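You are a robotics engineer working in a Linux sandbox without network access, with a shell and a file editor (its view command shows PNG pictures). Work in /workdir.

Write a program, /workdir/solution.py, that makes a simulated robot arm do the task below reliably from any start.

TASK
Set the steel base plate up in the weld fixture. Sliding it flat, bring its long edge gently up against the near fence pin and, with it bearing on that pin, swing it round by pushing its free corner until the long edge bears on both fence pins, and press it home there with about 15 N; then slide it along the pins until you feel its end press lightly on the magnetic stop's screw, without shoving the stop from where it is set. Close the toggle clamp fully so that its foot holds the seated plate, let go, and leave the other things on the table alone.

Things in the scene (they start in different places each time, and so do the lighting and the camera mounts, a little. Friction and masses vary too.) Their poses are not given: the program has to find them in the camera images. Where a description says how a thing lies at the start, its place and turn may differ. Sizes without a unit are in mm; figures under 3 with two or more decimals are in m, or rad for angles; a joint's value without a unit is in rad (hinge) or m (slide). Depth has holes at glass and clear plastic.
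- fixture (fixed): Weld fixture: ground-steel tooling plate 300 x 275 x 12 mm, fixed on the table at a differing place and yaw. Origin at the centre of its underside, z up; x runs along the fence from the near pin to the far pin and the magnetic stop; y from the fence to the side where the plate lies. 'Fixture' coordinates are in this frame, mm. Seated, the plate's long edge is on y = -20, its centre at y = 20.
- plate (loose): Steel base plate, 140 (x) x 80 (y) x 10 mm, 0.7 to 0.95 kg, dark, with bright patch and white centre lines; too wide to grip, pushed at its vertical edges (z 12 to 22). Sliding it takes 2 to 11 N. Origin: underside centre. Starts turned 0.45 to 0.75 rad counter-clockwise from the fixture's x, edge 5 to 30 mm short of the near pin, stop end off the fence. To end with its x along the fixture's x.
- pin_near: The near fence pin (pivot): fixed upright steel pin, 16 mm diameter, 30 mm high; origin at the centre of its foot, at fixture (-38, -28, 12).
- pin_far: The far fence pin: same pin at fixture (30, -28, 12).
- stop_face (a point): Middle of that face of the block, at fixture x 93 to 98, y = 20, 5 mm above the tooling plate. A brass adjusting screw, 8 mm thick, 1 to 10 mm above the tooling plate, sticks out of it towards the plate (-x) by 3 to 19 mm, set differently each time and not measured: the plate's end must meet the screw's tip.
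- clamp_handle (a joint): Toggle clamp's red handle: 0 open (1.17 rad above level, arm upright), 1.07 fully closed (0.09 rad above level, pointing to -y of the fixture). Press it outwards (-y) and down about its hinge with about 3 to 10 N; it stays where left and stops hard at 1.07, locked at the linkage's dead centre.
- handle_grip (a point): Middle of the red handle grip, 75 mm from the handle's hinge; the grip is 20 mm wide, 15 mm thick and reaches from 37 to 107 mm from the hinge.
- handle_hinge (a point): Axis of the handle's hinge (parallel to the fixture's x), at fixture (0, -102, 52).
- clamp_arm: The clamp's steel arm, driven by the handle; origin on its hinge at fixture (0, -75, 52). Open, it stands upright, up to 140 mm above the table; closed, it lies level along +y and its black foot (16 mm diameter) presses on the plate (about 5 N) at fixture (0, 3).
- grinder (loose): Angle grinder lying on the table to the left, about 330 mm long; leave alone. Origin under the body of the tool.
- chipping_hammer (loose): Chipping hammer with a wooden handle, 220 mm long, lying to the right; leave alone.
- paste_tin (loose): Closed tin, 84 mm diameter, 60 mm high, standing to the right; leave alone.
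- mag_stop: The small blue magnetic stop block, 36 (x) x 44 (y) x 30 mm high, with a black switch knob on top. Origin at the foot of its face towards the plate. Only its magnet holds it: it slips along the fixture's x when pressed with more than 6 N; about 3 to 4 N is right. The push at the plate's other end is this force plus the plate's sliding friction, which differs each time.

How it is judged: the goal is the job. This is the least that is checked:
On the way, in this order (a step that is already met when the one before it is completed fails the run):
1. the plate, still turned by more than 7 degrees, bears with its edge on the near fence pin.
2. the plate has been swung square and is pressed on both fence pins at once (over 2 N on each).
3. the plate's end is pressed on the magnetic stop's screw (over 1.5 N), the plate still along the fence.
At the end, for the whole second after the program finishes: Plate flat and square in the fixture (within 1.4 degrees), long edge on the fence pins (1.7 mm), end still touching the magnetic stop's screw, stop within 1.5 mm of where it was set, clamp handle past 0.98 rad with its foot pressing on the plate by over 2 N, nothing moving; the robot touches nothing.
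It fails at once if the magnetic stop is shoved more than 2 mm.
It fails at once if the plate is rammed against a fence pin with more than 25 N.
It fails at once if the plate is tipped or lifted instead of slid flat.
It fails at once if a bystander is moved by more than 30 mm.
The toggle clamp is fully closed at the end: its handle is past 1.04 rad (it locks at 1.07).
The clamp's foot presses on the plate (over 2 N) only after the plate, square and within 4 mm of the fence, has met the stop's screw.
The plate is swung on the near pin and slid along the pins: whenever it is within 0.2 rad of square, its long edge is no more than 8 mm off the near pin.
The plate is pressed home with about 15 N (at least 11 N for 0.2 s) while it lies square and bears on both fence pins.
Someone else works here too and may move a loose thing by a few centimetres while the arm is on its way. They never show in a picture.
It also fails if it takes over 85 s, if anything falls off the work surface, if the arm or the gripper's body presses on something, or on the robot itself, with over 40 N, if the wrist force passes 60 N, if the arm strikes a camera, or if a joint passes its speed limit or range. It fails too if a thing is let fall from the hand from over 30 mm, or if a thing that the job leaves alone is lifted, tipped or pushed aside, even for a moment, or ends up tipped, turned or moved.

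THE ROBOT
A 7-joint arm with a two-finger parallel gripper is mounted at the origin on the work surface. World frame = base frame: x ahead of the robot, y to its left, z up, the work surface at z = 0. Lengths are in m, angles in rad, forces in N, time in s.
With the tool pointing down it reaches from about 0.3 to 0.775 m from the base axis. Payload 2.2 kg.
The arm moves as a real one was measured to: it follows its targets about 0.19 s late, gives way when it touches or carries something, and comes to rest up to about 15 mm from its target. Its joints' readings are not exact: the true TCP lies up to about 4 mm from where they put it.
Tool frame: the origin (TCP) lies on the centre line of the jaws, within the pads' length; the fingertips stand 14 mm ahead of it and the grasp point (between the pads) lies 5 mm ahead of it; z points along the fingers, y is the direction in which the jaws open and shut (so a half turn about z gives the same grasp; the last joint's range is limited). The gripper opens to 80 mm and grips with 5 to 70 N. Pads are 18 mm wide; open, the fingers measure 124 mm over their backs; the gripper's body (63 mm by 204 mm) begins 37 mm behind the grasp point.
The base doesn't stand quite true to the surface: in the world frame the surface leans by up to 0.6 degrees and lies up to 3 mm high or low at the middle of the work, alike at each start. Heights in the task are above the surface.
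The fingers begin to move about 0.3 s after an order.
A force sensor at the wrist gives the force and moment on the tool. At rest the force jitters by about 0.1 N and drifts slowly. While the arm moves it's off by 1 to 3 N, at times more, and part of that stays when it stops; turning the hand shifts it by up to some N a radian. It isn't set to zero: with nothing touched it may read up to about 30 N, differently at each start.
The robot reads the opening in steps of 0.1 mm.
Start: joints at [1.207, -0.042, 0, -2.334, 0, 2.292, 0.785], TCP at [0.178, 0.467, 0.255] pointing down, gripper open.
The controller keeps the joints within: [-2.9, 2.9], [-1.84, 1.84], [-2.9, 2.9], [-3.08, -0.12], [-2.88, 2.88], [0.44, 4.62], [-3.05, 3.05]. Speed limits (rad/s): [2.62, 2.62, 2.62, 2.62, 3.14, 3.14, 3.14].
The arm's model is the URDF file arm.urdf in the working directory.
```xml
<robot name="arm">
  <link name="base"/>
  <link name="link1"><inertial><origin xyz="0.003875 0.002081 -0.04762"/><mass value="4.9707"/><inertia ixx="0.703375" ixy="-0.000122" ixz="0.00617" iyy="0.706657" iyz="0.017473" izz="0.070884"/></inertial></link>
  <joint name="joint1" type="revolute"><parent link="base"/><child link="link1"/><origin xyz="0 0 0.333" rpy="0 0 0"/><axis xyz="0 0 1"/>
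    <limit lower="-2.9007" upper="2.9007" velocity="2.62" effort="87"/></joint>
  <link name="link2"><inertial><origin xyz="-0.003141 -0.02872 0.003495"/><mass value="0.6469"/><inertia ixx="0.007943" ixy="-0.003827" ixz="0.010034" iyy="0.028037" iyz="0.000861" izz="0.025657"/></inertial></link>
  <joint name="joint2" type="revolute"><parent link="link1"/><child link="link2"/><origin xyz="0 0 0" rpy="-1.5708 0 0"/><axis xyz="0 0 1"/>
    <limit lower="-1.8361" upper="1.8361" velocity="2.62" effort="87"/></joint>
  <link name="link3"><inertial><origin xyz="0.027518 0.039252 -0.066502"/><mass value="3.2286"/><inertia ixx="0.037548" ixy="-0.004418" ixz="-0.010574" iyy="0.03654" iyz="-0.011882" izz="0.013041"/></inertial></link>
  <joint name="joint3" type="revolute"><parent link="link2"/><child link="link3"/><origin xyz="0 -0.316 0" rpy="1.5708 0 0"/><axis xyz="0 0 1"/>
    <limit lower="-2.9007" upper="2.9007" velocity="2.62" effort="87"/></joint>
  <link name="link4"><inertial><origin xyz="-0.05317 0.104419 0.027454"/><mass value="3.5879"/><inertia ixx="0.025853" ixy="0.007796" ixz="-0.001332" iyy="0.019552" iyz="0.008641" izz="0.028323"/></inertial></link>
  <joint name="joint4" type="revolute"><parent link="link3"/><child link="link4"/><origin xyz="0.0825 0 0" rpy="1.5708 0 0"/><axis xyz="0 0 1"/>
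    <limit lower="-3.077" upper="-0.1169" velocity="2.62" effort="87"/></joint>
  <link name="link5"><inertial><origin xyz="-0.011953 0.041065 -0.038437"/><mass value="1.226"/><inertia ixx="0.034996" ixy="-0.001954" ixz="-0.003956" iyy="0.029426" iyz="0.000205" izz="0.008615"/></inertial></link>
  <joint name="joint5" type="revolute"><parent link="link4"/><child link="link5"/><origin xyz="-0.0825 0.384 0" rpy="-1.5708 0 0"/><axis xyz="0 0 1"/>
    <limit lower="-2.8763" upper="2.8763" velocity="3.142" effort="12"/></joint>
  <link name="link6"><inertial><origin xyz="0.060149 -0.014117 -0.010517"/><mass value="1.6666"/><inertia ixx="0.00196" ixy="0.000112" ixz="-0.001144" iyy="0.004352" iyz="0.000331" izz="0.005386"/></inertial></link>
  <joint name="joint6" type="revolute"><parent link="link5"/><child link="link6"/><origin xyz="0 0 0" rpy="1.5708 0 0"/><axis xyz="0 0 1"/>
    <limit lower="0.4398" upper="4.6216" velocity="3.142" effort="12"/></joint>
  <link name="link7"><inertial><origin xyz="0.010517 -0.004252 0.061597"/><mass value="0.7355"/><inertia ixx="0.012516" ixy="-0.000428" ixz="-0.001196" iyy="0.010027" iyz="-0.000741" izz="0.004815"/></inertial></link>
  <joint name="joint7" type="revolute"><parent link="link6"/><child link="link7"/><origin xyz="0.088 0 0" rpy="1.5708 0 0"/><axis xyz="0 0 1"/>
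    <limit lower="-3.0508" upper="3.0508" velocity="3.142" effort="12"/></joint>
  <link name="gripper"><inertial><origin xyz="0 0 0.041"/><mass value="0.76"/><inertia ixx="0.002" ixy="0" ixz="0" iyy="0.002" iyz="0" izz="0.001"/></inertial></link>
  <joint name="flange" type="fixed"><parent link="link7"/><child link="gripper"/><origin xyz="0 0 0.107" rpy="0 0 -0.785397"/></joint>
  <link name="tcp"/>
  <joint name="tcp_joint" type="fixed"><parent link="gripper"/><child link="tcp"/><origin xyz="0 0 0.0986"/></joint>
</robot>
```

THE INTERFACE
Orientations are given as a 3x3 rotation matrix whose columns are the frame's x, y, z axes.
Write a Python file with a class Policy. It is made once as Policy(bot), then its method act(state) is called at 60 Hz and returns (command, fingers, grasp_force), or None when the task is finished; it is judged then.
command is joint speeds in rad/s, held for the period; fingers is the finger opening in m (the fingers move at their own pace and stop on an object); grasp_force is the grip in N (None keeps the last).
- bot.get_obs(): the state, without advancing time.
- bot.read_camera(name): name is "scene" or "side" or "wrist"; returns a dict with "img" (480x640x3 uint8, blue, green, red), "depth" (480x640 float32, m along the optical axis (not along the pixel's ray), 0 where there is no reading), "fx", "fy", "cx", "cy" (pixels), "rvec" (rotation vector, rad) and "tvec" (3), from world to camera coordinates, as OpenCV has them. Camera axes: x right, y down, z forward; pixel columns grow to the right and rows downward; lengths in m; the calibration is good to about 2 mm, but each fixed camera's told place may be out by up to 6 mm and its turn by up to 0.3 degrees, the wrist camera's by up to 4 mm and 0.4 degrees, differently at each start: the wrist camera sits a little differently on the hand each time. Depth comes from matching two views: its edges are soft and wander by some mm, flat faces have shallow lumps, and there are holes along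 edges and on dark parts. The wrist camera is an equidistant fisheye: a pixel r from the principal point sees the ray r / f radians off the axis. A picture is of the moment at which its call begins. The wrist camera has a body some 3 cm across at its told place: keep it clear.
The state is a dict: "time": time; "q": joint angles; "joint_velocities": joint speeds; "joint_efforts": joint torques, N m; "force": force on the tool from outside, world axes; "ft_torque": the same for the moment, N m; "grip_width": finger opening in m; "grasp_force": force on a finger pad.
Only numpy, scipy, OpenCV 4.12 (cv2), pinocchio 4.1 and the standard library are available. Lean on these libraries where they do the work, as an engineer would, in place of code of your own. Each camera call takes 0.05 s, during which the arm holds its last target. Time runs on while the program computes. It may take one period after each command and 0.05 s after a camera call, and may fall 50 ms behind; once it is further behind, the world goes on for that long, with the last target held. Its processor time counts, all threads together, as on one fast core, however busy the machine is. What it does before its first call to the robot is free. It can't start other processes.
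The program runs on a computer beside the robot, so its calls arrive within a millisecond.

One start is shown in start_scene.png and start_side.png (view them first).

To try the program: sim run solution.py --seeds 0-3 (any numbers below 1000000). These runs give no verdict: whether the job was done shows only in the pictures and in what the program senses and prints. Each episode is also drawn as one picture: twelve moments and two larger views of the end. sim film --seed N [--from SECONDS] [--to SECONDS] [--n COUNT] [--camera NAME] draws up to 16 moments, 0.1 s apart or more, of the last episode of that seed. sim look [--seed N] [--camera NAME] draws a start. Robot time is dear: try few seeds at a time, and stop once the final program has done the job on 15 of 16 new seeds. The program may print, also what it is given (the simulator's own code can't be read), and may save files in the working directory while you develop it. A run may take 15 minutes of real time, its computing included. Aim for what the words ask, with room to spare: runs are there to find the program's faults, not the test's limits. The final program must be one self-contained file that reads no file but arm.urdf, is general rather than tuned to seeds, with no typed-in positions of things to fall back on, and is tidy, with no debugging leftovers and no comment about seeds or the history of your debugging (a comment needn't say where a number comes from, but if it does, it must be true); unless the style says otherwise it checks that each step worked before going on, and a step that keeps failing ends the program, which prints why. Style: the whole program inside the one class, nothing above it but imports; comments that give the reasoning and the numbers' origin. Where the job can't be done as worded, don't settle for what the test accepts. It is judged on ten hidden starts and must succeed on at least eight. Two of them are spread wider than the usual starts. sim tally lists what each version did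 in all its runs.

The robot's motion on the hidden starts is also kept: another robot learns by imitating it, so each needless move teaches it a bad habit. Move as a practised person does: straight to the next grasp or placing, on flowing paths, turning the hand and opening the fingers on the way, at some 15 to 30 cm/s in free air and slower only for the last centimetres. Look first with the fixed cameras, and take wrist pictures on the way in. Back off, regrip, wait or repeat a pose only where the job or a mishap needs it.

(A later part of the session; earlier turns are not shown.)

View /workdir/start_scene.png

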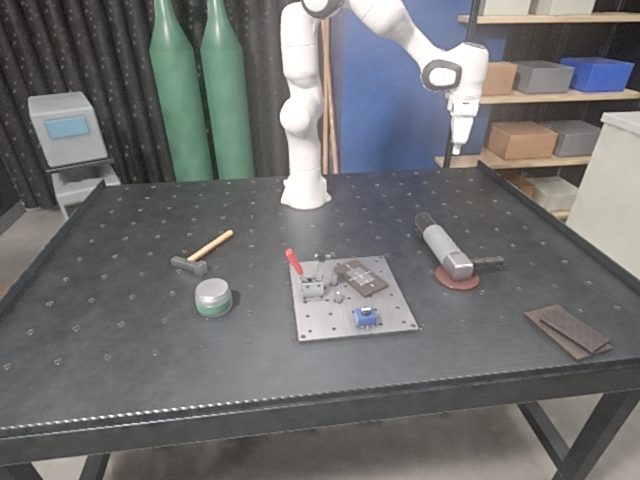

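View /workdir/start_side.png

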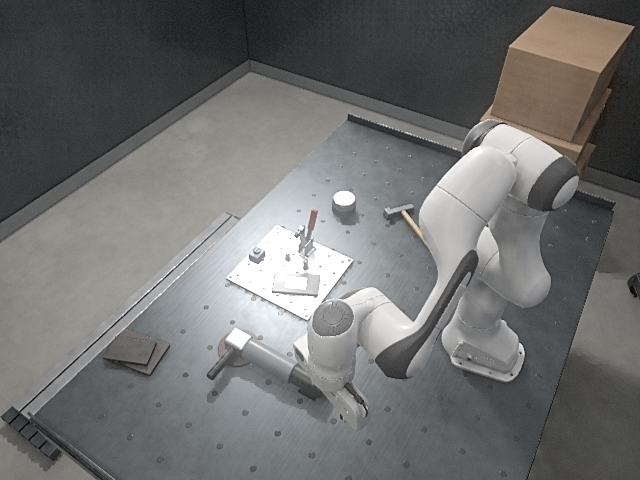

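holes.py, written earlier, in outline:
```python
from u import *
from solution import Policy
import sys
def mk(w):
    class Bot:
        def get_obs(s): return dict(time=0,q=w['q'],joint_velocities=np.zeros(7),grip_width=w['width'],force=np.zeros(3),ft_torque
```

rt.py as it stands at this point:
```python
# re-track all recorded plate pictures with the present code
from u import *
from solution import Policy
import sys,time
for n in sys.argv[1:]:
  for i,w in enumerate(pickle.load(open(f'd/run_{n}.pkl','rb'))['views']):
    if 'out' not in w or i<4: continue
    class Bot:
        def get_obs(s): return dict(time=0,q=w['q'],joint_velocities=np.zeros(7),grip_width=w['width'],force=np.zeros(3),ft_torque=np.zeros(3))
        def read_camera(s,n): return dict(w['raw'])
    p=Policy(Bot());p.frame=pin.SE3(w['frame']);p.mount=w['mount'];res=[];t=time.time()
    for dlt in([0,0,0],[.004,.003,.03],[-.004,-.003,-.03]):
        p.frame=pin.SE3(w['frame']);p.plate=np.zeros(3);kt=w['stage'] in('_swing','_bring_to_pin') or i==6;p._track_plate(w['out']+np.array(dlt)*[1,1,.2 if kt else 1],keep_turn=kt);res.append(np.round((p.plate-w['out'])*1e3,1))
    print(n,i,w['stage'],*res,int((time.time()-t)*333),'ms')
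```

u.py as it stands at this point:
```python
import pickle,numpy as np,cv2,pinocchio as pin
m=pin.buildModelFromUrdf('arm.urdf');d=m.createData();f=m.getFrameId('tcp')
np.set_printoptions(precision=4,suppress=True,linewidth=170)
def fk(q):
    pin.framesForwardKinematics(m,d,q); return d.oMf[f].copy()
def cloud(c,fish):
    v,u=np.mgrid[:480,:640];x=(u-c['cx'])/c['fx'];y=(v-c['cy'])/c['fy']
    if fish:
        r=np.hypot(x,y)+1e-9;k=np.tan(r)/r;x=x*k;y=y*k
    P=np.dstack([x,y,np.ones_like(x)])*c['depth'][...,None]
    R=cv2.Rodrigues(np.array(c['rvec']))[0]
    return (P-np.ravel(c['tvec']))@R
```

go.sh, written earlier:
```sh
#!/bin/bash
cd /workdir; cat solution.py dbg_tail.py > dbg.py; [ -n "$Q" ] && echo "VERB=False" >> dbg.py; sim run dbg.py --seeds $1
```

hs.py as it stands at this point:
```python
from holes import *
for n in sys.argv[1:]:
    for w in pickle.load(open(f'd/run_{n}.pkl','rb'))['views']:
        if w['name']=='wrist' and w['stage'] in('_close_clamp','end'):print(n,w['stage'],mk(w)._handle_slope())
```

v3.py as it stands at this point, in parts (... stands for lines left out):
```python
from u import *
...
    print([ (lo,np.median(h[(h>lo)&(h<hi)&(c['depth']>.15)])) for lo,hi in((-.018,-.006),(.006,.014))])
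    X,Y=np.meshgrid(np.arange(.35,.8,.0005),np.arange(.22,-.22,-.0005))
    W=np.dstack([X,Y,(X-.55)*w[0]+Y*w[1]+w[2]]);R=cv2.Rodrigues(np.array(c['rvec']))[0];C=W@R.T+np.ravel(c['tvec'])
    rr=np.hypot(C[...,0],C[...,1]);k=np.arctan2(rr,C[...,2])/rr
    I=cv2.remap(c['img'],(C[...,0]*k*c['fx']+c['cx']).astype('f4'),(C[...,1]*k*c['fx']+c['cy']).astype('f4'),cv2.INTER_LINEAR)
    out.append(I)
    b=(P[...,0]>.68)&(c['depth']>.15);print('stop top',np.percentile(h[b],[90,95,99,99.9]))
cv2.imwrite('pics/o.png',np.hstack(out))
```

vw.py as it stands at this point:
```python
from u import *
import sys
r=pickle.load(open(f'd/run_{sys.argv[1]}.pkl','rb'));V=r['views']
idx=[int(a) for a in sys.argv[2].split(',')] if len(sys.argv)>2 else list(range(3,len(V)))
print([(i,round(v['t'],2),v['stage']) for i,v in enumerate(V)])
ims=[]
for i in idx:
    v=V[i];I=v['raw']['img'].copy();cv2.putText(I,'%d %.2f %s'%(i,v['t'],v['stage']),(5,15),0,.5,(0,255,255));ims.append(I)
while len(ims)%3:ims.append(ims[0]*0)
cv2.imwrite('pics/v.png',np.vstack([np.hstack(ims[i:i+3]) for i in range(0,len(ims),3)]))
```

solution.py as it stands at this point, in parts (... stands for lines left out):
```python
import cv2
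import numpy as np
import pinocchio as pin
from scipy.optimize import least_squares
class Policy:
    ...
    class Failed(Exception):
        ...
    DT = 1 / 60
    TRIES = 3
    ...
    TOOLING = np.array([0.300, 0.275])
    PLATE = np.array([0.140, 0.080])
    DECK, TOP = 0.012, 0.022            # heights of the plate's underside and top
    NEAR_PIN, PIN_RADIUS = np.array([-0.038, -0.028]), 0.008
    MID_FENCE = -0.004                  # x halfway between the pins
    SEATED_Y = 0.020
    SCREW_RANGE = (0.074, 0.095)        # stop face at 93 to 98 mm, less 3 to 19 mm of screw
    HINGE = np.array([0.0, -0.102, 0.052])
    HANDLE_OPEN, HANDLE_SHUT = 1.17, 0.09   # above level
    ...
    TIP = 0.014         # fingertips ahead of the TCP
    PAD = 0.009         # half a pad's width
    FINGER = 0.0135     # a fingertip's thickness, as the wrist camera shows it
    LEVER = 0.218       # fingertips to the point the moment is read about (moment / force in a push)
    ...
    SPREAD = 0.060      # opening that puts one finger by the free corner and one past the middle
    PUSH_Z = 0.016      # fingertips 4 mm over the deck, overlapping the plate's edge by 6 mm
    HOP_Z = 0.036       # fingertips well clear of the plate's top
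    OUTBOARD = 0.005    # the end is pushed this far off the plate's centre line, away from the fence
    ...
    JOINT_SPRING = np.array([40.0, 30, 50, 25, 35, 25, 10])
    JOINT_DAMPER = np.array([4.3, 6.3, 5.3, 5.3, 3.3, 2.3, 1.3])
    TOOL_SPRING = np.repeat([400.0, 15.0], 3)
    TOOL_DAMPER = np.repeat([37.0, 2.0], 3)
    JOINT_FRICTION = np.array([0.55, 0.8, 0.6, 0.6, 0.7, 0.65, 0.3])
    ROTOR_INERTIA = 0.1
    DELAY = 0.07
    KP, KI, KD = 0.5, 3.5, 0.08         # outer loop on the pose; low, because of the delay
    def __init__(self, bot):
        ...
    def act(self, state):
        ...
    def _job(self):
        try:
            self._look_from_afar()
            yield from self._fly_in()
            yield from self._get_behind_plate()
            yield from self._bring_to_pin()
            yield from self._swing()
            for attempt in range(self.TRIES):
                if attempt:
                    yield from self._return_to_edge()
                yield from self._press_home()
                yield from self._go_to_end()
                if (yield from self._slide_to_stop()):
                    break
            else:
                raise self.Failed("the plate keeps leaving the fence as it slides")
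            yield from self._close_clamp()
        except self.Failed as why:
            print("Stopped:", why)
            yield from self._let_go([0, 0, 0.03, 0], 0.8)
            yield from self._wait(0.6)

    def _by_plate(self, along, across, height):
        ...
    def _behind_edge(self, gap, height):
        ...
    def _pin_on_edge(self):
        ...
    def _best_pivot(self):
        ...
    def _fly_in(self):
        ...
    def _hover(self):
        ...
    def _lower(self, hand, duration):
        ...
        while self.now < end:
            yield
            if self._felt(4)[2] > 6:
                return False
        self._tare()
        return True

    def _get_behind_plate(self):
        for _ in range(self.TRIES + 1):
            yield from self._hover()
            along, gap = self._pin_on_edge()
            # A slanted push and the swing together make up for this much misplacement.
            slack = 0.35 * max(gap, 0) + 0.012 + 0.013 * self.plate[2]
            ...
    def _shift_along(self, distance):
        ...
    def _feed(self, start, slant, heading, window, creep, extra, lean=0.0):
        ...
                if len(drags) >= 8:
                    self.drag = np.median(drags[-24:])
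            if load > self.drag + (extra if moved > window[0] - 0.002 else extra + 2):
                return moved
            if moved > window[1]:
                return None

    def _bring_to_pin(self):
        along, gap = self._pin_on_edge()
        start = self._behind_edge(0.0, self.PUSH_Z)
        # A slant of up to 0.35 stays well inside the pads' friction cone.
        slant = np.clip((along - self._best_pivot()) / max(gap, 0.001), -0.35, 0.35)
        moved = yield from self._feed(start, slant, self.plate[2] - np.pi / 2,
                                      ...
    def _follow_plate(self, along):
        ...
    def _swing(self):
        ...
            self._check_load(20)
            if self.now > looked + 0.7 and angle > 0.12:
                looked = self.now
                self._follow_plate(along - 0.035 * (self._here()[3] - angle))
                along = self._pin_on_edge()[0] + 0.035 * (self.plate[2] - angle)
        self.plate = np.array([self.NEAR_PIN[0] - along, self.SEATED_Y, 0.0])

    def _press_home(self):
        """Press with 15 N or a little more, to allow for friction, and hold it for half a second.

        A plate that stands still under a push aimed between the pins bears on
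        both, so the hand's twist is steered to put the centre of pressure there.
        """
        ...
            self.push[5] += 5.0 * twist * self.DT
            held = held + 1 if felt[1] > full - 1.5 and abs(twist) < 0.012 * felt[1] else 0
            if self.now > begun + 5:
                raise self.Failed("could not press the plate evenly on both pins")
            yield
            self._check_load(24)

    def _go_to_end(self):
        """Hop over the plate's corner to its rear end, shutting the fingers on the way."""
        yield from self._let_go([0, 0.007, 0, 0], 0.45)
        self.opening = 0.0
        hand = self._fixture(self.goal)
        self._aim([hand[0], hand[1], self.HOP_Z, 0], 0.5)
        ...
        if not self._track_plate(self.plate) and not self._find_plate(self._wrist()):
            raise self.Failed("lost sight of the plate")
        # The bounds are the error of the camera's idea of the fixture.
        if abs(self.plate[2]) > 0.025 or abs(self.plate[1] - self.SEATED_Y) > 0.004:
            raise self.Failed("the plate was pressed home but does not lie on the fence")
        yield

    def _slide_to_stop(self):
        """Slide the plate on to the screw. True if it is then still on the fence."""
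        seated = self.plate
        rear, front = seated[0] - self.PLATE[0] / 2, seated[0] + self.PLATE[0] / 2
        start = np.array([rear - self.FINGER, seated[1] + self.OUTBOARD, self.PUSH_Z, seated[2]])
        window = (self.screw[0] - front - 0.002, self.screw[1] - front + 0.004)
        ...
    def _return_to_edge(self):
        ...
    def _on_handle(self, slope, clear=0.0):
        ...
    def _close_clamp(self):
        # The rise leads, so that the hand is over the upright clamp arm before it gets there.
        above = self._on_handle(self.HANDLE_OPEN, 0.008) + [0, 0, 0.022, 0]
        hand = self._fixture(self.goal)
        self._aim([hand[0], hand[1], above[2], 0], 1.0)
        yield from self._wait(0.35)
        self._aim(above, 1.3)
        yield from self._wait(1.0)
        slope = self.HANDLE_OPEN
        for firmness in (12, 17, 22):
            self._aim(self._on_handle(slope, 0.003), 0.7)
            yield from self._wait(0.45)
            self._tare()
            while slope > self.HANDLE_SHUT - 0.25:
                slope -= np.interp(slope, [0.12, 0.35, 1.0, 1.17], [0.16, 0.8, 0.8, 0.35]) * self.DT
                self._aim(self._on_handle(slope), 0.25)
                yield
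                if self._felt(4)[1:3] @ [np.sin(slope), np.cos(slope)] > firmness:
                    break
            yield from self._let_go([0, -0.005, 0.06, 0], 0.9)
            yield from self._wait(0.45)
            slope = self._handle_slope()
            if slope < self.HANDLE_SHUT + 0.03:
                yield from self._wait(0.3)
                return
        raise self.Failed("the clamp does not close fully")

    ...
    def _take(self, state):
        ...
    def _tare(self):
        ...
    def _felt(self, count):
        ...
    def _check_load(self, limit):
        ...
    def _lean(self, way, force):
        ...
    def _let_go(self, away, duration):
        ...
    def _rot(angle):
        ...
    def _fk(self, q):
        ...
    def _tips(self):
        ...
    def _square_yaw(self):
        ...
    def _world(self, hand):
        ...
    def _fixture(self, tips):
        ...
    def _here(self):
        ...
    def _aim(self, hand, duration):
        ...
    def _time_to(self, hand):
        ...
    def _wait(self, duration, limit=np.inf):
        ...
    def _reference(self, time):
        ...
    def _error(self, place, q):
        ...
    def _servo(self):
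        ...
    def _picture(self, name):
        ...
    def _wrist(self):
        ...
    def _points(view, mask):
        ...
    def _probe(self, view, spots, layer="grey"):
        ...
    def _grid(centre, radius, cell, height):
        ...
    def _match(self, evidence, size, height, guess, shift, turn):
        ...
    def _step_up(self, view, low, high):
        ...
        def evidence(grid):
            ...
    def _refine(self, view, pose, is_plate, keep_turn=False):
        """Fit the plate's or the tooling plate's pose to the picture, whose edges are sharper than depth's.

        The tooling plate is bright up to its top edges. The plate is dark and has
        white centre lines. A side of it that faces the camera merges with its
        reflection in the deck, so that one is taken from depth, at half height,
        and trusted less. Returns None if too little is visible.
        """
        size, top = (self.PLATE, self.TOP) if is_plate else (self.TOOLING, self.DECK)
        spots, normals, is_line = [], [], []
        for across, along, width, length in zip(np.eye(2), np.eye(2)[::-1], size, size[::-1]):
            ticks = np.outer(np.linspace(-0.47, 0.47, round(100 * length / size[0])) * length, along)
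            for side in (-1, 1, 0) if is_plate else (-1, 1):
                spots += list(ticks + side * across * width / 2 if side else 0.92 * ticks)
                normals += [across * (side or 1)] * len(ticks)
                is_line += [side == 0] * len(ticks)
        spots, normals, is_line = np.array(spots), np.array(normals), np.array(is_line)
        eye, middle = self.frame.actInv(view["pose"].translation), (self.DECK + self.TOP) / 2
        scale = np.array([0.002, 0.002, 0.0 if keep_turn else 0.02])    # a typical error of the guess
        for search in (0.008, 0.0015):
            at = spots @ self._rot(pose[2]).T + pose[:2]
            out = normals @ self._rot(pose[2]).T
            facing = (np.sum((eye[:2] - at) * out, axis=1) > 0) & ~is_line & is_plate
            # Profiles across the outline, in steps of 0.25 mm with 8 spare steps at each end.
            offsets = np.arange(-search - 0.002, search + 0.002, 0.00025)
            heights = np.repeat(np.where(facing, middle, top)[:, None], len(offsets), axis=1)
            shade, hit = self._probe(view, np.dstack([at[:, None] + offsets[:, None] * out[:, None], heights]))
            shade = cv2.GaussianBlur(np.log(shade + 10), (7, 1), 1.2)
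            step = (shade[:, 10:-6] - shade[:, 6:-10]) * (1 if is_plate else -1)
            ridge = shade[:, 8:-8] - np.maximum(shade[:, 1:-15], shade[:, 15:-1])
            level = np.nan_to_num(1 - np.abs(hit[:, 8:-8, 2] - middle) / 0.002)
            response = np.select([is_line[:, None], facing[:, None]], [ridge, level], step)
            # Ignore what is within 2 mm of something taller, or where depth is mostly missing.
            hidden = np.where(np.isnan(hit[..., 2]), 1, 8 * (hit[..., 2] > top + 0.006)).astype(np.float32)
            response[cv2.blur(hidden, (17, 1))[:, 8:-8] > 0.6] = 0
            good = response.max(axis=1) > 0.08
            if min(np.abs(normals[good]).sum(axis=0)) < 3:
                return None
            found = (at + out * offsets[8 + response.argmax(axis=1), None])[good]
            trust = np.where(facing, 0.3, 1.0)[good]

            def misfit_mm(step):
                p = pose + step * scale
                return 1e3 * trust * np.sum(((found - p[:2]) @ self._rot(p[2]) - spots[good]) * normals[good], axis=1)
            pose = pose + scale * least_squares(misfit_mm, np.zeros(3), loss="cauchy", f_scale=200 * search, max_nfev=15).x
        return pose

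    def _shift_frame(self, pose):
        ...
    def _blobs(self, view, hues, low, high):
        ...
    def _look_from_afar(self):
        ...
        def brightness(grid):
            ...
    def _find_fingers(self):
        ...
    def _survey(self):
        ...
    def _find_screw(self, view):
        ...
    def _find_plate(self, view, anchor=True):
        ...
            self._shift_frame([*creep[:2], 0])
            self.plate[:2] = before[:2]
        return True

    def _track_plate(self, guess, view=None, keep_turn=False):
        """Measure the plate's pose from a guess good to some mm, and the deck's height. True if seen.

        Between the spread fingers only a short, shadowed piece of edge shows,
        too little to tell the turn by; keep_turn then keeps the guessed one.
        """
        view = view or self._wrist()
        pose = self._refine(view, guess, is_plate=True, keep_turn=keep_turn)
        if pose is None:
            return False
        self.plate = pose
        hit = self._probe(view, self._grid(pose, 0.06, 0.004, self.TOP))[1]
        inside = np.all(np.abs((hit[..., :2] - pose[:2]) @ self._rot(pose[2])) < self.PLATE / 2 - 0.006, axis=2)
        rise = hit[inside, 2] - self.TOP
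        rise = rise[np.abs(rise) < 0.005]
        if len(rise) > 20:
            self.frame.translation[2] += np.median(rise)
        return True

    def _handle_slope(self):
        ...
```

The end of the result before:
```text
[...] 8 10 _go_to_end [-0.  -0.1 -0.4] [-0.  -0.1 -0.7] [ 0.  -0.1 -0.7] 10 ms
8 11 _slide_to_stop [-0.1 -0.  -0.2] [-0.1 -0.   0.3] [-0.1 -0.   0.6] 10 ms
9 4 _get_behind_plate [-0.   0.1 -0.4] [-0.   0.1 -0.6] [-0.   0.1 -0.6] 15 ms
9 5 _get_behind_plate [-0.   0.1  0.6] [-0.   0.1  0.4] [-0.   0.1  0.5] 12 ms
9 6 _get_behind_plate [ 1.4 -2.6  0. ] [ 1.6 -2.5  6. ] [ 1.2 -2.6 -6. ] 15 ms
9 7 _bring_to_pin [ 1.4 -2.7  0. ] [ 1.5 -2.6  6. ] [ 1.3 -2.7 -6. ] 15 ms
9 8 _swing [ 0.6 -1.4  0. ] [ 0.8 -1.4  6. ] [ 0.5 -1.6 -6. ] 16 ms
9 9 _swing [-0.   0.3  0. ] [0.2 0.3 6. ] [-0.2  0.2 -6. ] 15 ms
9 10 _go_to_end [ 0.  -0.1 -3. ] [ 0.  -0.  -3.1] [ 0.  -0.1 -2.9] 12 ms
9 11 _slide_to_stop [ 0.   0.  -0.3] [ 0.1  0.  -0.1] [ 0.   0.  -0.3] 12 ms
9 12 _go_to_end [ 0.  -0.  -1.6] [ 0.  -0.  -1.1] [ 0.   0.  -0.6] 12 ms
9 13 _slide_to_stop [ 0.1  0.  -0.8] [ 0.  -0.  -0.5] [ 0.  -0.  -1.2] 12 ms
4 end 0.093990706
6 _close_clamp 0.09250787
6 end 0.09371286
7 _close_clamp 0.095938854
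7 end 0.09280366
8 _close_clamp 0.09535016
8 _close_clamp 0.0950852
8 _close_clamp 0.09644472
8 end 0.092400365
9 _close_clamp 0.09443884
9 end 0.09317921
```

```bash
cd /workdir; sed -i 's/self.HANDLE_SHUT + 0.03:/self.HANDLE_SHUT + 0.025:/' solution.py
cat > audit.py <<'E'
from holes import *
for n in sys.argv[1:]:
  try:
    r=pickle.load(open(f'd/run_{n}.pkl','rb'));L=r['log'];V=r['views'];S=lambda k:[l for l in L if l['stage']==k];A=lambda X,k:np.array([l[k] for l in X])
    o=f"run {n} T{L[-1]['t']:.1f}"
    w0=[w for w in V if 'out' in w];p=mk(w0[0]);p.plate=w0[0]['out'];o+=' start th%.2f s%.0f gap%.0f'%(p.plate[2],*np.array(p._pin_on_edge())*1e3)
    mv=max(np.linalg.norm(w['out'][:2]-w0[0]['out'][:2]) for w in w0 if w['stage'] in('_fly_in','_get_behind_plate'))
    if mv>.006:o+=' MOVED%.0f'%(mv*1e3)
    X=S('_swing');h=A(X,'here');F=A(X,'felt');N=np.convolve(-np.sin(h[:,3])*F[:,0]+np.cos(h[:,3])*F[:,1],np.ones(8)/8,'valid');dr=X[0]['drag']
    gaps=[]
    for w in w0:
        if w['stage'] in('_swing','_bring_to_pin'):p.plate=w['out'];gaps.append(p._pin_on_edge()[1]*1e3)
    o+=' | drag%.1f swingN %.1f..%.1f gap%.1f..%.1f'%(dr,N.min(),N.max(),min(gaps),max(gaps))
    X=S('_press_home')[-25:];F=A(X,'felt').mean(0);o+=' | press %.1f cop%.0f'%(F[1],((F[5]-.009*F[0])/F[1]+X[-1]['here'][0])*1e3)
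    X=S('_slide_to_stop');F=A(X,'felt');f_=np.convolve(-F[:,0],np.ones(3)/3,'same');o+=' | screw+%.1f'%(f_[-70:].max()-X[-1]['drag'])
    X=[l for l in L if l['stage'] in('_bring_to_pin','_swing','_press_home','_slide_to_stop') and np.linalg.norm(l['felt'][:2])>1.5];z=A(X,'here')[:,2]*1e3;o+=' z%.1f..%.1f Fz>%.1f'%(z.min(),z.max(),np.convolve(A(X,'felt')[:,2],np.ones(6)/6,'same').min())
    for st in('_go_to_end','_slide_to_stop'):
        w=[w for w in V if w['stage']==st][-1];p=mk(w);v=p._wrist();g=p._grid([-.05,.07],.11,.00025,.012);Sh,H=p._probe(v,g);P=[];Q=[]
        for x in(-.125,-.075,-.025,.025):
            for y in(.055,.11):
                k=np.hypot(g[...,0]-x,g[...,1]-y)<.011
                if np.nanmax(np.r_[H[k,2],0])>.015 or np.isnan(H[k,2]).mean()>.2:continue
                lo,hi=np.percentile(Sh[k],[5,60]);m_=k&(Sh<(lo*.65+hi*.35))
                if hi-lo>10 and 1050<m_.sum()<1350:P.append(g[m_][:,:2].mean(0));Q.append([x,y])
        if len(P)<2:o+=' | noholes';continue
        P=np.array(P);Q=np.array(Q);a=P-P.mean(0);b=Q-Q.mean(0);th=np.arctan2((a[:,0]*b[:,1]-a[:,1]*b[:,0]).sum(),(a*b).sum())
        c=p._rot(th)@(w['out'][:2]-P.mean(0))+Q.mean(0);t=w['out'][2]+th
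        o+=' | end%.1f ang%.0f gaps %.1f %.1f'%(c[0]*1e3+70,t*1e3,*[(c[1]-.02+t*(x-c[0]))*1e3 for x in(-.038,.03)])
    o+=' est%.1f'%(V[4]['screw'][0]*1e3+3)
    fr=V[-1]['frame'];sh=[]
    for a,b in((V[0],V[-2]),(V[1],V[-1])):
        cs=[]
        for w in(a,b):
            p=mk(w);p.frame=pin.SE3(fr);v=p._picture('scene');g=p._grid([.113,.02],.045,.0005,.04);I=p._probe(v,g,'img')[0].astype(float);bl=np.clip((I[...,0]-I[...,2])/(I.sum(2)+30)-.05,0,None);cs.append((g[...,0]*bl).sum()/bl.sum())
        sh.append((cs[1]-cs[0])*1e3)
    o+=' | stop %.1f %.1f | handle %s'%(*sh,[round(float(w['slope']),3) for w in V if 'slope' in w])
    print(o)
  except Exception as e: print(o,'INCOMPLETE',repr(e))
E
Q=1 ./go.sh 3-8 | grep -v drawn; python3 audit.py 7 8 9 10 11 12 13 14 15
```

```text
seed 3: ran (23.13 s)
  peaks (forces smoothed over 0.04 s; joint_speed as a share of its limit): {'wrist_N': 16.03, 'joint_speed': 0.37}
  printed:
       handle slope 0.093
    saved 12 mount [-0.   0.5 -1.3] frame [0.531 0.019 0.001] [-0.015 -0.01   0.047]
seed 4: ran (22.13 s)
  peaks (forces smoothed over 0.04 s; joint_speed as a share of its limit): {'wrist_N': 16.24, 'joint_speed': 0.29}
  printed:
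       handle slope 0.095
    saved 11 mount [ 0.2 -0.3  3.6] frame [0.591 0.09  0.002] [-0.01  -0.015 -0.201]
seed 5: ran (11.03 s)
  peaks (forces smoothed over 0.04 s; joint_speed as a share of its limit): {'wrist_N': 1.36, 'joint_speed': 0.32}
  printed:
       3.48 plate False [-51.6  45.6 469. ] pin [-21.1  23.8] hand [-70.3 100.2  16.  469.5] z0 1.7 F [ 0.   0.  -0.6]
       5.00 plate False [-51.6  45.6 466.8] pin [-20.9  23.8] hand [-71.4 100.6  15.6 466.3] z0 1.5 F [-0.  -0.   0.2]
       6.52 plate False [-51.6  45.6 469. ] pin [-21.1  23.8] hand [-71.7 100.9  15.6 468.5] z0 1.5 F [0. 0. 0.]
       8.03 plate False [-51.6  45.6 467.2] pin [-21.   23.8] hand [-71.6 101.   15.6 467.3] z0 1.5 F [0. 0. 0.]
    Stopped: could not get the fingers behind the plate
    saved 10 mount [2.3 1.1 2.4] frame [0.516 0.105 0.002] [-0.009 -0.016 -0.106]
seed 6: ran (22.12 s)
  peaks (forces smoothed over 0.04 s; joint_speed as a share of its limit): {'wrist_N': 17.05, 'joint_speed': 0.35}
  printed:
       handle slope 0.095
    saved 13 mount [-0.4  1.4 -2.3] frame [0.471 0.052 0.001] [-0.012 -0.012 -0.056]
seed 7: ran (22.82 s)
  peaks (forces smoothed over 0.04 s; joint_speed as a share of its limit): {'wrist_N': 16.38, 'joint_speed': 0.33}
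  printed:
       handle slope 0.096
    saved 14 mount [ 0.1 -1.2 -0.8] frame [0.564 0.12  0.002] [-0.012 -0.017 -0.128]
seed 8: ran (22.73 s)
  peaks (forces smoothed over 0.04 s; joint_speed as a share of its limit): {'wrist_N': 15.67, 'joint_speed': 0.4}
  printed:
       handle slope 0.094
    saved 15 mount [-1.3 -1.7 -0.2] frame [0.527 0.003 0.002] [-0.015 -0.014  0.147]
6 run
run 7 T19.8 start th0.47 s-27 gap23 | drag4.3 swingN 3.2..5.9 gap2.1..2.3 | press 15.6 cop-2 | screw+3.3 z15.2..15.9 Fz>-1.3 | end61.2 ang3 gaps -0.3 -0.1 | end81.3 ang-9 gaps 0.7 0.1 est83.5 | stop -0.0 -0.2 | handle [0.097]
run 8 T26.5 start th0.50 s-29 gap20 | drag2.8 swingN 2.3..4.1 gap2.3..2.9 | press 15.1 cop-5 | screw+3.4 z15.5..16.2 Fz>-0.5 | end57.6 ang2 gaps -0.0 0.1 | end85.3 ang-7 gaps 0.5 0.1 est87.5 | stop 2.5 1.7 | handle [0.14, 0.142, 0.143]
run 9 T30.7 start th0.50 s-24 gap23 | drag2.9 swingN 2.5..4.5 gap-0.7..2.8 | press 14.8 cop-2 | screw+3.1 z15.6..16.4 Fz>-0.9 | end91.7 ang2 gaps -0.0 0.1 | end91.8 ang2 gaps 0.1 0.2 est92.5 | stop -0.5 -1.0 | handle [0.097]
run 10 T9.6 start th0.46 s-21 gap24 INCOMPLETE IndexError('too many indices for array: array is 1-dimensional, but 2 were indexed')
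run 11 T20.7 start th0.50 s-29 gap20 | drag2.8 swingN 2.4..4.1 gap-0.2..0.5 | press 15.2 cop-5 | screw+3.4 z15.5..16.2 Fz>-0.6 | end57.5 ang1 gaps 0.1 0.1 | end85.2 ang1 gaps 0.0 0.1 est86.5 | stop 2.3 1.7 | handle [0.095]
run 12 T21.7 start th0.50 s-24 gap23 | drag3.4 swingN 2.6..5.3 gap-0.4..-0.0 | press 15.7 cop-9 | screw+3.3 z15.2..16.5 Fz>-1.1 | end55.6 ang1 gaps 0.3 0.4 | end91.7 ang1 gaps 0.2 0.3 est91.5 | stop -0.6 -0.9 | handle [0.093]
run 13 T20.7 start th0.55 s-36 gap19 | drag3.8 swingN 2.7..5.5 gap-0.4..0.2 | press 15.8 cop-6 | screw+3.4 z15.4..16.5 Fz>-1.0 | end56.5 ang-1 gaps -0.1 -0.1 | end91.3 ang0 gaps -0.1 -0.0 est92.4 | stop nan -2.8 | handle [0.095]
run 14 T21.4 start th0.70 s-42 gap19 | drag2.8 swingN 2.3..4.2 gap0.0..0.6 | press 16.0 cop-5 | screw+3.3 z15.4..17.0 Fz>-0.8 | end57.8 ang2 gaps 0.4 0.5 | end85.8 ang3 gaps 0.5 0.7 est84.5 | stop -0.8 0.9 | handle [0.096]
run 15 T21.3 start th0.56 s-35 gap17 | drag3.2 swingN 2.5..5.6 gap-0.8..-0.8 | press 15.3 cop-4 | screw+3.3 z15.4..16.3 Fz>-1.3 | end55.4 ang-0 gaps -0.2 -0.2 | end83.0 ang0 gaps 0.1 0.1 est84.5 | stop 0.0 -0.4 | handle [0.094]
/workdir/audit.py:34: RuntimeWarning: invalid value encountered in scalar divide
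  p=mk(w);p.frame=pin.SE3(fr);v=p._picture('scene');g=p._grid([.113,.02],.045,.0005,.04);I=p._probe(v,g,'img')[0].astype(float);bl=np.clip((I[...,0]-I[...,2])/(I.sum(2)+30)-.05,0,None);cs.append((g[...,0]*bl).sum()/bl.sum())
```

```bash
cd /workdir; python3 - <<'E'
s=open('solution.py').read()
def rep(a,b):
    global s
    assert a in s,a
    s=s.replace(a,b)
rep('''            if min(np.abs(normals[good]).sum(axis=0)) < 3:
                return None
''','''            lengthwise = normals[:, 0] != 0
            if np.sum(good & lengthwise) < 3:
                if not edge_only:
                    return None
                good &= ~lengthwise
            if np.sum(good & ~lengthwise) < 8:
                return None
''')
rep('''                p = pose + step * scale
                return 1e3 * trust * np.sum(((found - p[:2]) @ self._rot(p[2]) - spots[good]) * normals[good], axis=1)
''','''                # The small last terms keep what cannot be seen at its guess.
                p = pose + step * scale
                off = np.sum(((found - p[:2]) @ self._rot(p[2]) - spots[good]) * normals[good], axis=1)
                return np.r_[1e3 * trust * off, 0.02 * step]
''')
rep('''        Between the spread fingers only a short, shadowed piece of edge shows,
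        too little to tell the turn by; keep_turn then keeps the guessed one.
''','''        With the spread fingers down at the long edge, only a short piece of it
        shows, and perhaps the tip of a centre line. edge_only makes do with that,
        keeping the guessed turn.
''')
s=s.replace("keep_turn","edge_only")
open('solution.py','w').write(s)
E
sed -i 's/keep_turn/edge_only/' rt.py; python3 rt.py 10 14
cat > clr.py <<'E'
from holes import *
out=[]
for n in sys.argv[1:]:
    r=pickle.load(open(f'd/run_{n}.pkl','rb'));V=r['views'];fr=pin.SE3(V[-1]['frame']);P=[]
    for w in V[:2]:
        p=mk(w);v=p._picture('scene');X=p._points(v,cv2.erode((v['depth']>0).astype('u1'),np.ones((2,2)))>0);F=(X-fr.translation)@fr.rotation
        k=(F[:,2]>.025)&(F[:,2]<.11)&(np.hypot(F[:,0],F[:,1])<.42)&(np.abs(F[:,1])>.165)&(np.hypot(X[:,0],X[:,1])>.2);P.append(X[k])
    P=np.vstack(P);best=[9,9]
    for l in r['log'][::10]:
        M=fk(l['q']);T=(P-M.translation)@M.rotation
        for i,(c,h) in enumerate((([0,0,-.07],[.0315,.102,.038]),([.0646,.0139,-.078],[.02,.02,.02]))):
            best[i]=min(best[i],np.sort(np.linalg.norm(np.maximum(np.abs(T-c)-h,0),axis=1))[5])
    print(n,'clear body/cam',np.round(np.array(best)*1e3),'top',np.percentile(P[:,2],99).round(3),'vmax',np.abs([l['v'] for l in r['log']]).max().round(2))
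    if n in('11','13'):
        for i in(0,-2,1,-1):
            p=mk(V[i]);p.frame=fr;g=p._grid([.1,.02],.06,.0004,.04);I=p._probe(p._picture('scene'),g,'img')[0][::-1].copy();I[::20,::25]=(0,255,255);out.append(I)
cv2.imwrite('pics/o.png',np.vstack([np.hstack(out[:4]),np.hstack(out[4:])]))
E
python3 clr.py 4 6 7 10 11 12 13 14 15
```

View /workdir/pics/o.png

```text
10 4 _get_behind_plate [ 0.   0.  -0.3] [ 0.   0.  -0.2] [ 0.  0. -0.] 22 ms
10 5 _get_behind_plate [-0.   0.  -0.2] [-0.   0.  -0.2] [ 0.   0.  -0.1] 19 ms
10 6 _get_behind_plate [-0.5  0.3  0. ] [-0.4  0.5  6. ] [-4.7 -1.6 -6. ] 19 ms
10 7 _get_behind_plate [0.  0.  0.8] [0.  0.  0.2] [-0.1 -0.   0.1] 18 ms
10 8 _get_behind_plate [  51.6  -45.6 -466.8] [  51.6  -45.6 -466.8] [  51.6  -45.6 -466.8] 8 ms
10 9 _get_behind_plate [-0.1 -0.  -0.4] [-0.   0.  -0.1] [-0.1 -0.  -0.3] 18 ms
10 10 _get_behind_plate [  51.6  -45.6 -469. ] [  51.6  -45.6 -469. ] [  51.6  -45.6 -469. ] 9 ms
10 11 _get_behind_plate [-0.  -0.   1.5] [-0.1 -0.1  0.9] [-0.1 -0.   1.3] 19 ms
10 12 _get_behind_plate [  51.6  -45.6 -467.2] [  51.6  -45.6 -467.2] [  51.6  -45.6 -467.2] 9 ms
14 4 _get_behind_plate [-0.  -0.  -0.2] [ 0.   0.  -0.4] [-0.  -0.1  0.4] 22 ms
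14 5 _get_behind_plate [0.  0.  0.7] [-0.  -0.   0.5] [ 0.  -0.   0.2] 19 ms
14 6 _get_behind_plate [-0.  0.  0.] [0.2 0.1 6. ] [-0.2 -0.1 -6. ] 16 ms
14 7 _bring_to_pin [ 0. -0.  0.] [0.3 0.1 6. ] [-0.  -0.1 -6. ] 16 ms
14 8 _swing [-0.  0.  0.] [0.1 0.2 6. ] [-0.2 -0.  -6. ] 17 ms
14 9 _swing [-0. -0.  0.] [0.2 0.  6. ] [-0.1 -0.  -6. ] 17 ms
14 10 _go_to_end [-0.   0.   0.1] [-0.   0.  -0.1] [-0.  -0.  -0.4] 19 ms
14 11 _slide_to_stop [0.  0.  0.1] [-0.  -0.   1.1] [ 0.  -0.   0.4] 19 ms
4 clear body/cam [ 93. 112.] top 0.073 vmax 0.84
6 clear body/cam [114.  81.] top 0.067 vmax 1.23
7 clear body/cam [73. 94.] top 0.069 vmax 0.9
10 clear body/cam [68. 42.] top 0.074 vmax 0.99
11 clear body/cam [37. 65.] top 0.069 vmax 0.82
12 clear body/cam [85. 63.] top 0.066 vmax 1.15
13 clear body/cam [46. 52.] top 0.077 vmax 1.09
14 clear body/cam [49. 44.] top 0.065 vmax 1.03
15 clear body/cam [70. 52.] top 0.079 vmax 1.24
```

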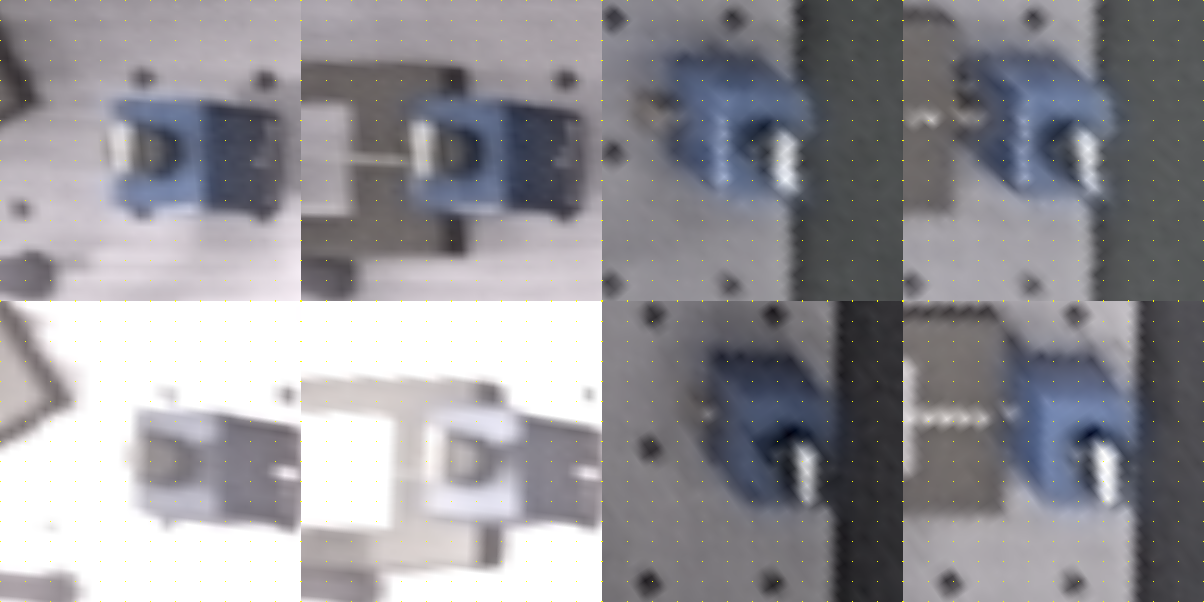

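```bash
cd /workdir; mkdir -p s; cat > cap2.py <<'E'
import pickle,os,numpy as np
class Policy:
    def __init__(s,bot):
        o=bot.get_obs();r={c:bot.read_camera(c) for c in('scene','side','wrist')};r['obs']=o
        pickle.dump(r,open('s/%02d_%d.pkl'%(len(os.listdir('s')),abs(int(o['force'][0]*1e4))),'wb'))
    def act(s,st): return None
E
sim run cap2.py --seeds 100-135 | tail -1; ls s | wc -l
cat > co.py <<'E'
from u import *
from solution import Policy
import glob,time
out=[]
for fn in sorted(glob.glob('s/*.pkl')):
    r=pickle.load(open(fn,'rb'))
    class Bot:
        def get_obs(s): return r['obs']
        def read_camera(s,n): return dict(r[n])
    p=Policy(Bot());V=[p._picture(c) for c in('scene','side')];t=time.time()
    try:p._look_from_afar()
    except p.Failed as e:print(e);p.plate=np.zeros(3);p.frame.translation=np.array([.55,0,0])
    t=time.time()-t
    try:cnt=[len(list(p._blobs(v,*a))) for a in((np.r_[99:128],.015,.06),(np.r_[0:8,171:180],.085,.165)) for v in V]
    except Exception:cnt=''
    print(fn[2:4],cnt,p.frame.translation,'%.2f'%pin.rpy.matrixToRpy(p.frame.rotation)[2],p.plate,p.mount*1e3,'%.2fs'%t)
    g=p._grid([0,0],.19,.0024,.012);ims=[]
    for v in V:
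        I=p._probe(v,g,'img')[0];c=np.array([[1,1],[-1,1],[-1,-1],[1,-1]])
        for P in(c*p.TOOLING/2,(c*p.PLATE/2)@p._rot(p.plate[2]).T+p.plate[:2]):cv2.polylines(I,[np.round(P/.0024+79).astype('i4')],True,(0,255,0))
        ims.append(I[::-1])
    I=np.hstack(ims);cv2.putText(I,fn[2:4],(2,12),0,.4,(0,255,255));out.append(I)
while len(out)%6:out.append(out[0]*0)
cv2.imwrite('pics/o.png',np.vstack([np.hstack(out[i:i+6]) for i in range(0,len(out),6)]))
E
python3 co.py
python3 - <<'E'
from holes import *
w=pickle.load(open('d/run_10.pkl','rb'))['views'][8];c=w['raw']
D=cv2.applyColorMap(np.clip((c['depth']-.07)/.08*255,0,255).astype('u1'),cv2.COLORMAP_TURBO)
cv2.imwrite('pics/v.png',cv2.resize(np.vstack([c['img'][280:],D[280:]]),None,fx=2,fy=2))
E
```

View /workdir/pics/o.png

View /workdir/pics/v.png

```text
36 run
36
00 [1, 0, 1, 1] [ 0.5383 -0.0093  0.    ] -0.10 [-0.046  0.052  0.635] [ 0.8215 -0.7854  4.543 ] 0.08s
01 [1, 1, 1, 1] [ 0.5809 -0.0367  0.    ] 0.04 [-0.048  0.058  0.565] [-2.1412  0.0933 -0.5827] 0.08s
02 [1, 1, 1, 1] [ 0.4672 -0.1442  0.    ] 0.18 [-0.032  0.028  0.635] [-1.9211  1.545   0.604 ] 0.09s
03 [1, 1, 1, 1] [ 0.5568 -0.034   0.    ] -0.24 [-0.036  0.046  0.705] [-3.1241 -0.6441  0.4721] 0.08s
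04 [1, 1, 1, 1] [ 0.5012 -0.0949  0.    ] -0.01 [-0.04   0.046  0.46 ] [ 0.2328  0.8394 -0.876 ] 0.09s
05 [1, 1, 1, 1] [ 0.6178 -0.0055  0.    ] 0.01 [-0.052  0.048  0.635] [ 0.2265  3.402  -0.0229] 0.07s
06 [1, 1, 1, 1] [ 0.5927 -0.112   0.    ] 0.10 [-0.04   0.038  0.775] [-0.7856  1.0542  2.0654] 0.07s
07 [1, 1, 1, 1] [ 0.5057 -0.0087  0.    ] -0.21 [-0.064  0.052  0.635] [-2.0854 -1.4311 -0.6867] 0.09s
08 [1, 1, 1, 1] [0.6163 0.0874 0.    ] -0.09 [-0.054  0.048  0.705] [-3.543  -0.7491  2.8401] 0.10s
09 [1, 1, 1, 1] [ 0.4794 -0.1509  0.    ] 0.08 [-0.04   0.05   0.705] [-1.6528  0.6049 -0.0105] 0.10s
10 [1, 1, 1, 1] [0.5125 0.1169 0.    ] -0.09 [-0.044  0.052  0.635] [ 0.7515  3.3502 -0.1143] 0.10s
11 [1, 1, 1, 1] [0.611  0.0306 0.    ] -0.00 [-0.058  0.054  0.635] [-2.5932 -0.035  -1.6046] 0.09s
12 [1, 1, 1, 1] [0.537  0.0025 0.    ] -0.23 [-0.058  0.05   0.53 ] [ 0.2907  2.1519 -0.3488] 0.09s
13 [1, 1, 1, 1] [ 0.5741 -0.1684  0.    ] 0.09 [-0.048  0.048  0.635] [-1.7733 -0.425   2.6213] 0.07s
14 [1, 1, 1, 1] [ 0.5294 -0.0237  0.    ] 0.06 [-0.042  0.056  0.495] [ 3.0854 -0.3743  0.4751] 0.08s
15 [1, 1, 1, 1] [0.4936 0.0299 0.    ] 0.14 [-0.048  0.038  0.565] [ 0.4813 -0.3813  5.2299] 0.08s
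16 [1, 1, 1, 1] [0.5959 0.0612 0.    ] -0.14 [-0.04   0.04   0.705] [ 0.1386 -1.6467  2.2579] 0.07s
17 [1, 1, 1, 1] [0.5047 0.1004 0.    ] 0.20 [-0.042  0.042  0.635] [ 2.7668 -2.1364  1.3754] 0.09s
18 [1, 0, 1, 0] [ 0.4671 -0.0024  0.    ] -0.06 [-0.048  0.054  0.635] [ 0.5716 -0.4089  4.4266] 0.08s
19 [1, 1, 1, 1] [0.6086 0.0366 0.    ] -0.21 [-0.046  0.05   0.46 ] [-4.1196  0.614  -1.0895] 0.09s
20 [1, 1, 1, 1] [ 0.6088 -0.0908  0.    ] 0.08 [-0.044  0.058  0.565] [-0.0517 -2.0754  1.727 ] 0.08s
21 [1, 1, 1, 1] [0.5312 0.0179 0.    ] -0.16 [-0.05   0.048  0.46 ] [-1.743   0.5636  2.5775] 0.07s
22 [1, 1, 1, 1] [0.6068 0.0001 0.    ] 0.02 [-0.042  0.044  0.565] [ 2.1035  2.3352 -0.898 ] 0.08s
23 [1, 1, 1, 1] [ 0.5644 -0.0084  0.    ] -0.15 [-0.056  0.05   0.53 ] [-1.4006 -0.699  -0.7181] 0.08s
24 [1, 1, 1, 1] [ 0.4929 -0.0218  0.    ] 0.11 [-0.058  0.056  0.635] [-2.9407 -0.1968  1.6389] 0.08s
25 [1, 1, 1, 1] [0.6023 0.0751 0.    ] -0.16 [-0.046  0.042  0.705] [0.0905 1.6981 0.1287] 0.10s
26 [1, 2, 1, 1] [0.5189 0.1207 0.    ] 0.25 [-0.05   0.048  0.705] [-1.2723 -2.0202  0.6698] 0.10s
27 [1, 1, 1, 1] [ 0.6039 -0.1198  0.    ] 0.20 [-0.052  0.052  0.705] [-1.6373 -0.8188  2.0657] 0.09s
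28 [1, 1, 1, 1] [ 0.4701 -0.0764  0.    ] 0.19 [-0.03   0.042  0.565] [-1.5093 -1.8424  1.8132] 0.08s
29 [1, 1, 1, 1] [ 0.5866 -0.0799  0.    ] -0.05 [-0.04   0.044  0.705] [2.1648 2.5367 0.9301] 0.08s
30 [1, 1, 1, 1] [ 0.465 -0.173  0.   ] -0.05 [-0.044  0.05   0.635] [-2.3204  2.9849  0.8915] 0.08s
31 [1, 1, 1, 1] [0.6051 0.0387 0.    ] -0.17 [-0.048  0.062  0.635] [ 1.4758 -1.4171  1.1658] 0.09s
32 [1, 1, 1, 1] [ 0.5395 -0.0409  0.    ] 0.17 [-0.05   0.052  0.775] [ 0.29    1.7862 -0.7681] 0.10s
33 [1, 1, 1, 1] [0.5184 0.0769 0.    ] 0.04 [-0.036  0.036  0.775] [ 2.2826 -0.0335 -0.9147] 0.09s
34 [1, 1, 1, 1] [ 0.5982 -0.0017  0.    ] 0.13 [-0.05   0.058  0.635] [ 1.593  -2.7851  2.3347] 0.09s
35 [1, 1, 1, 1] [0.541 0.04  0.   ] 0.26 [-0.042  0.042  0.565] [-1.8119 -1.7222  4.4073] 0.09s
```

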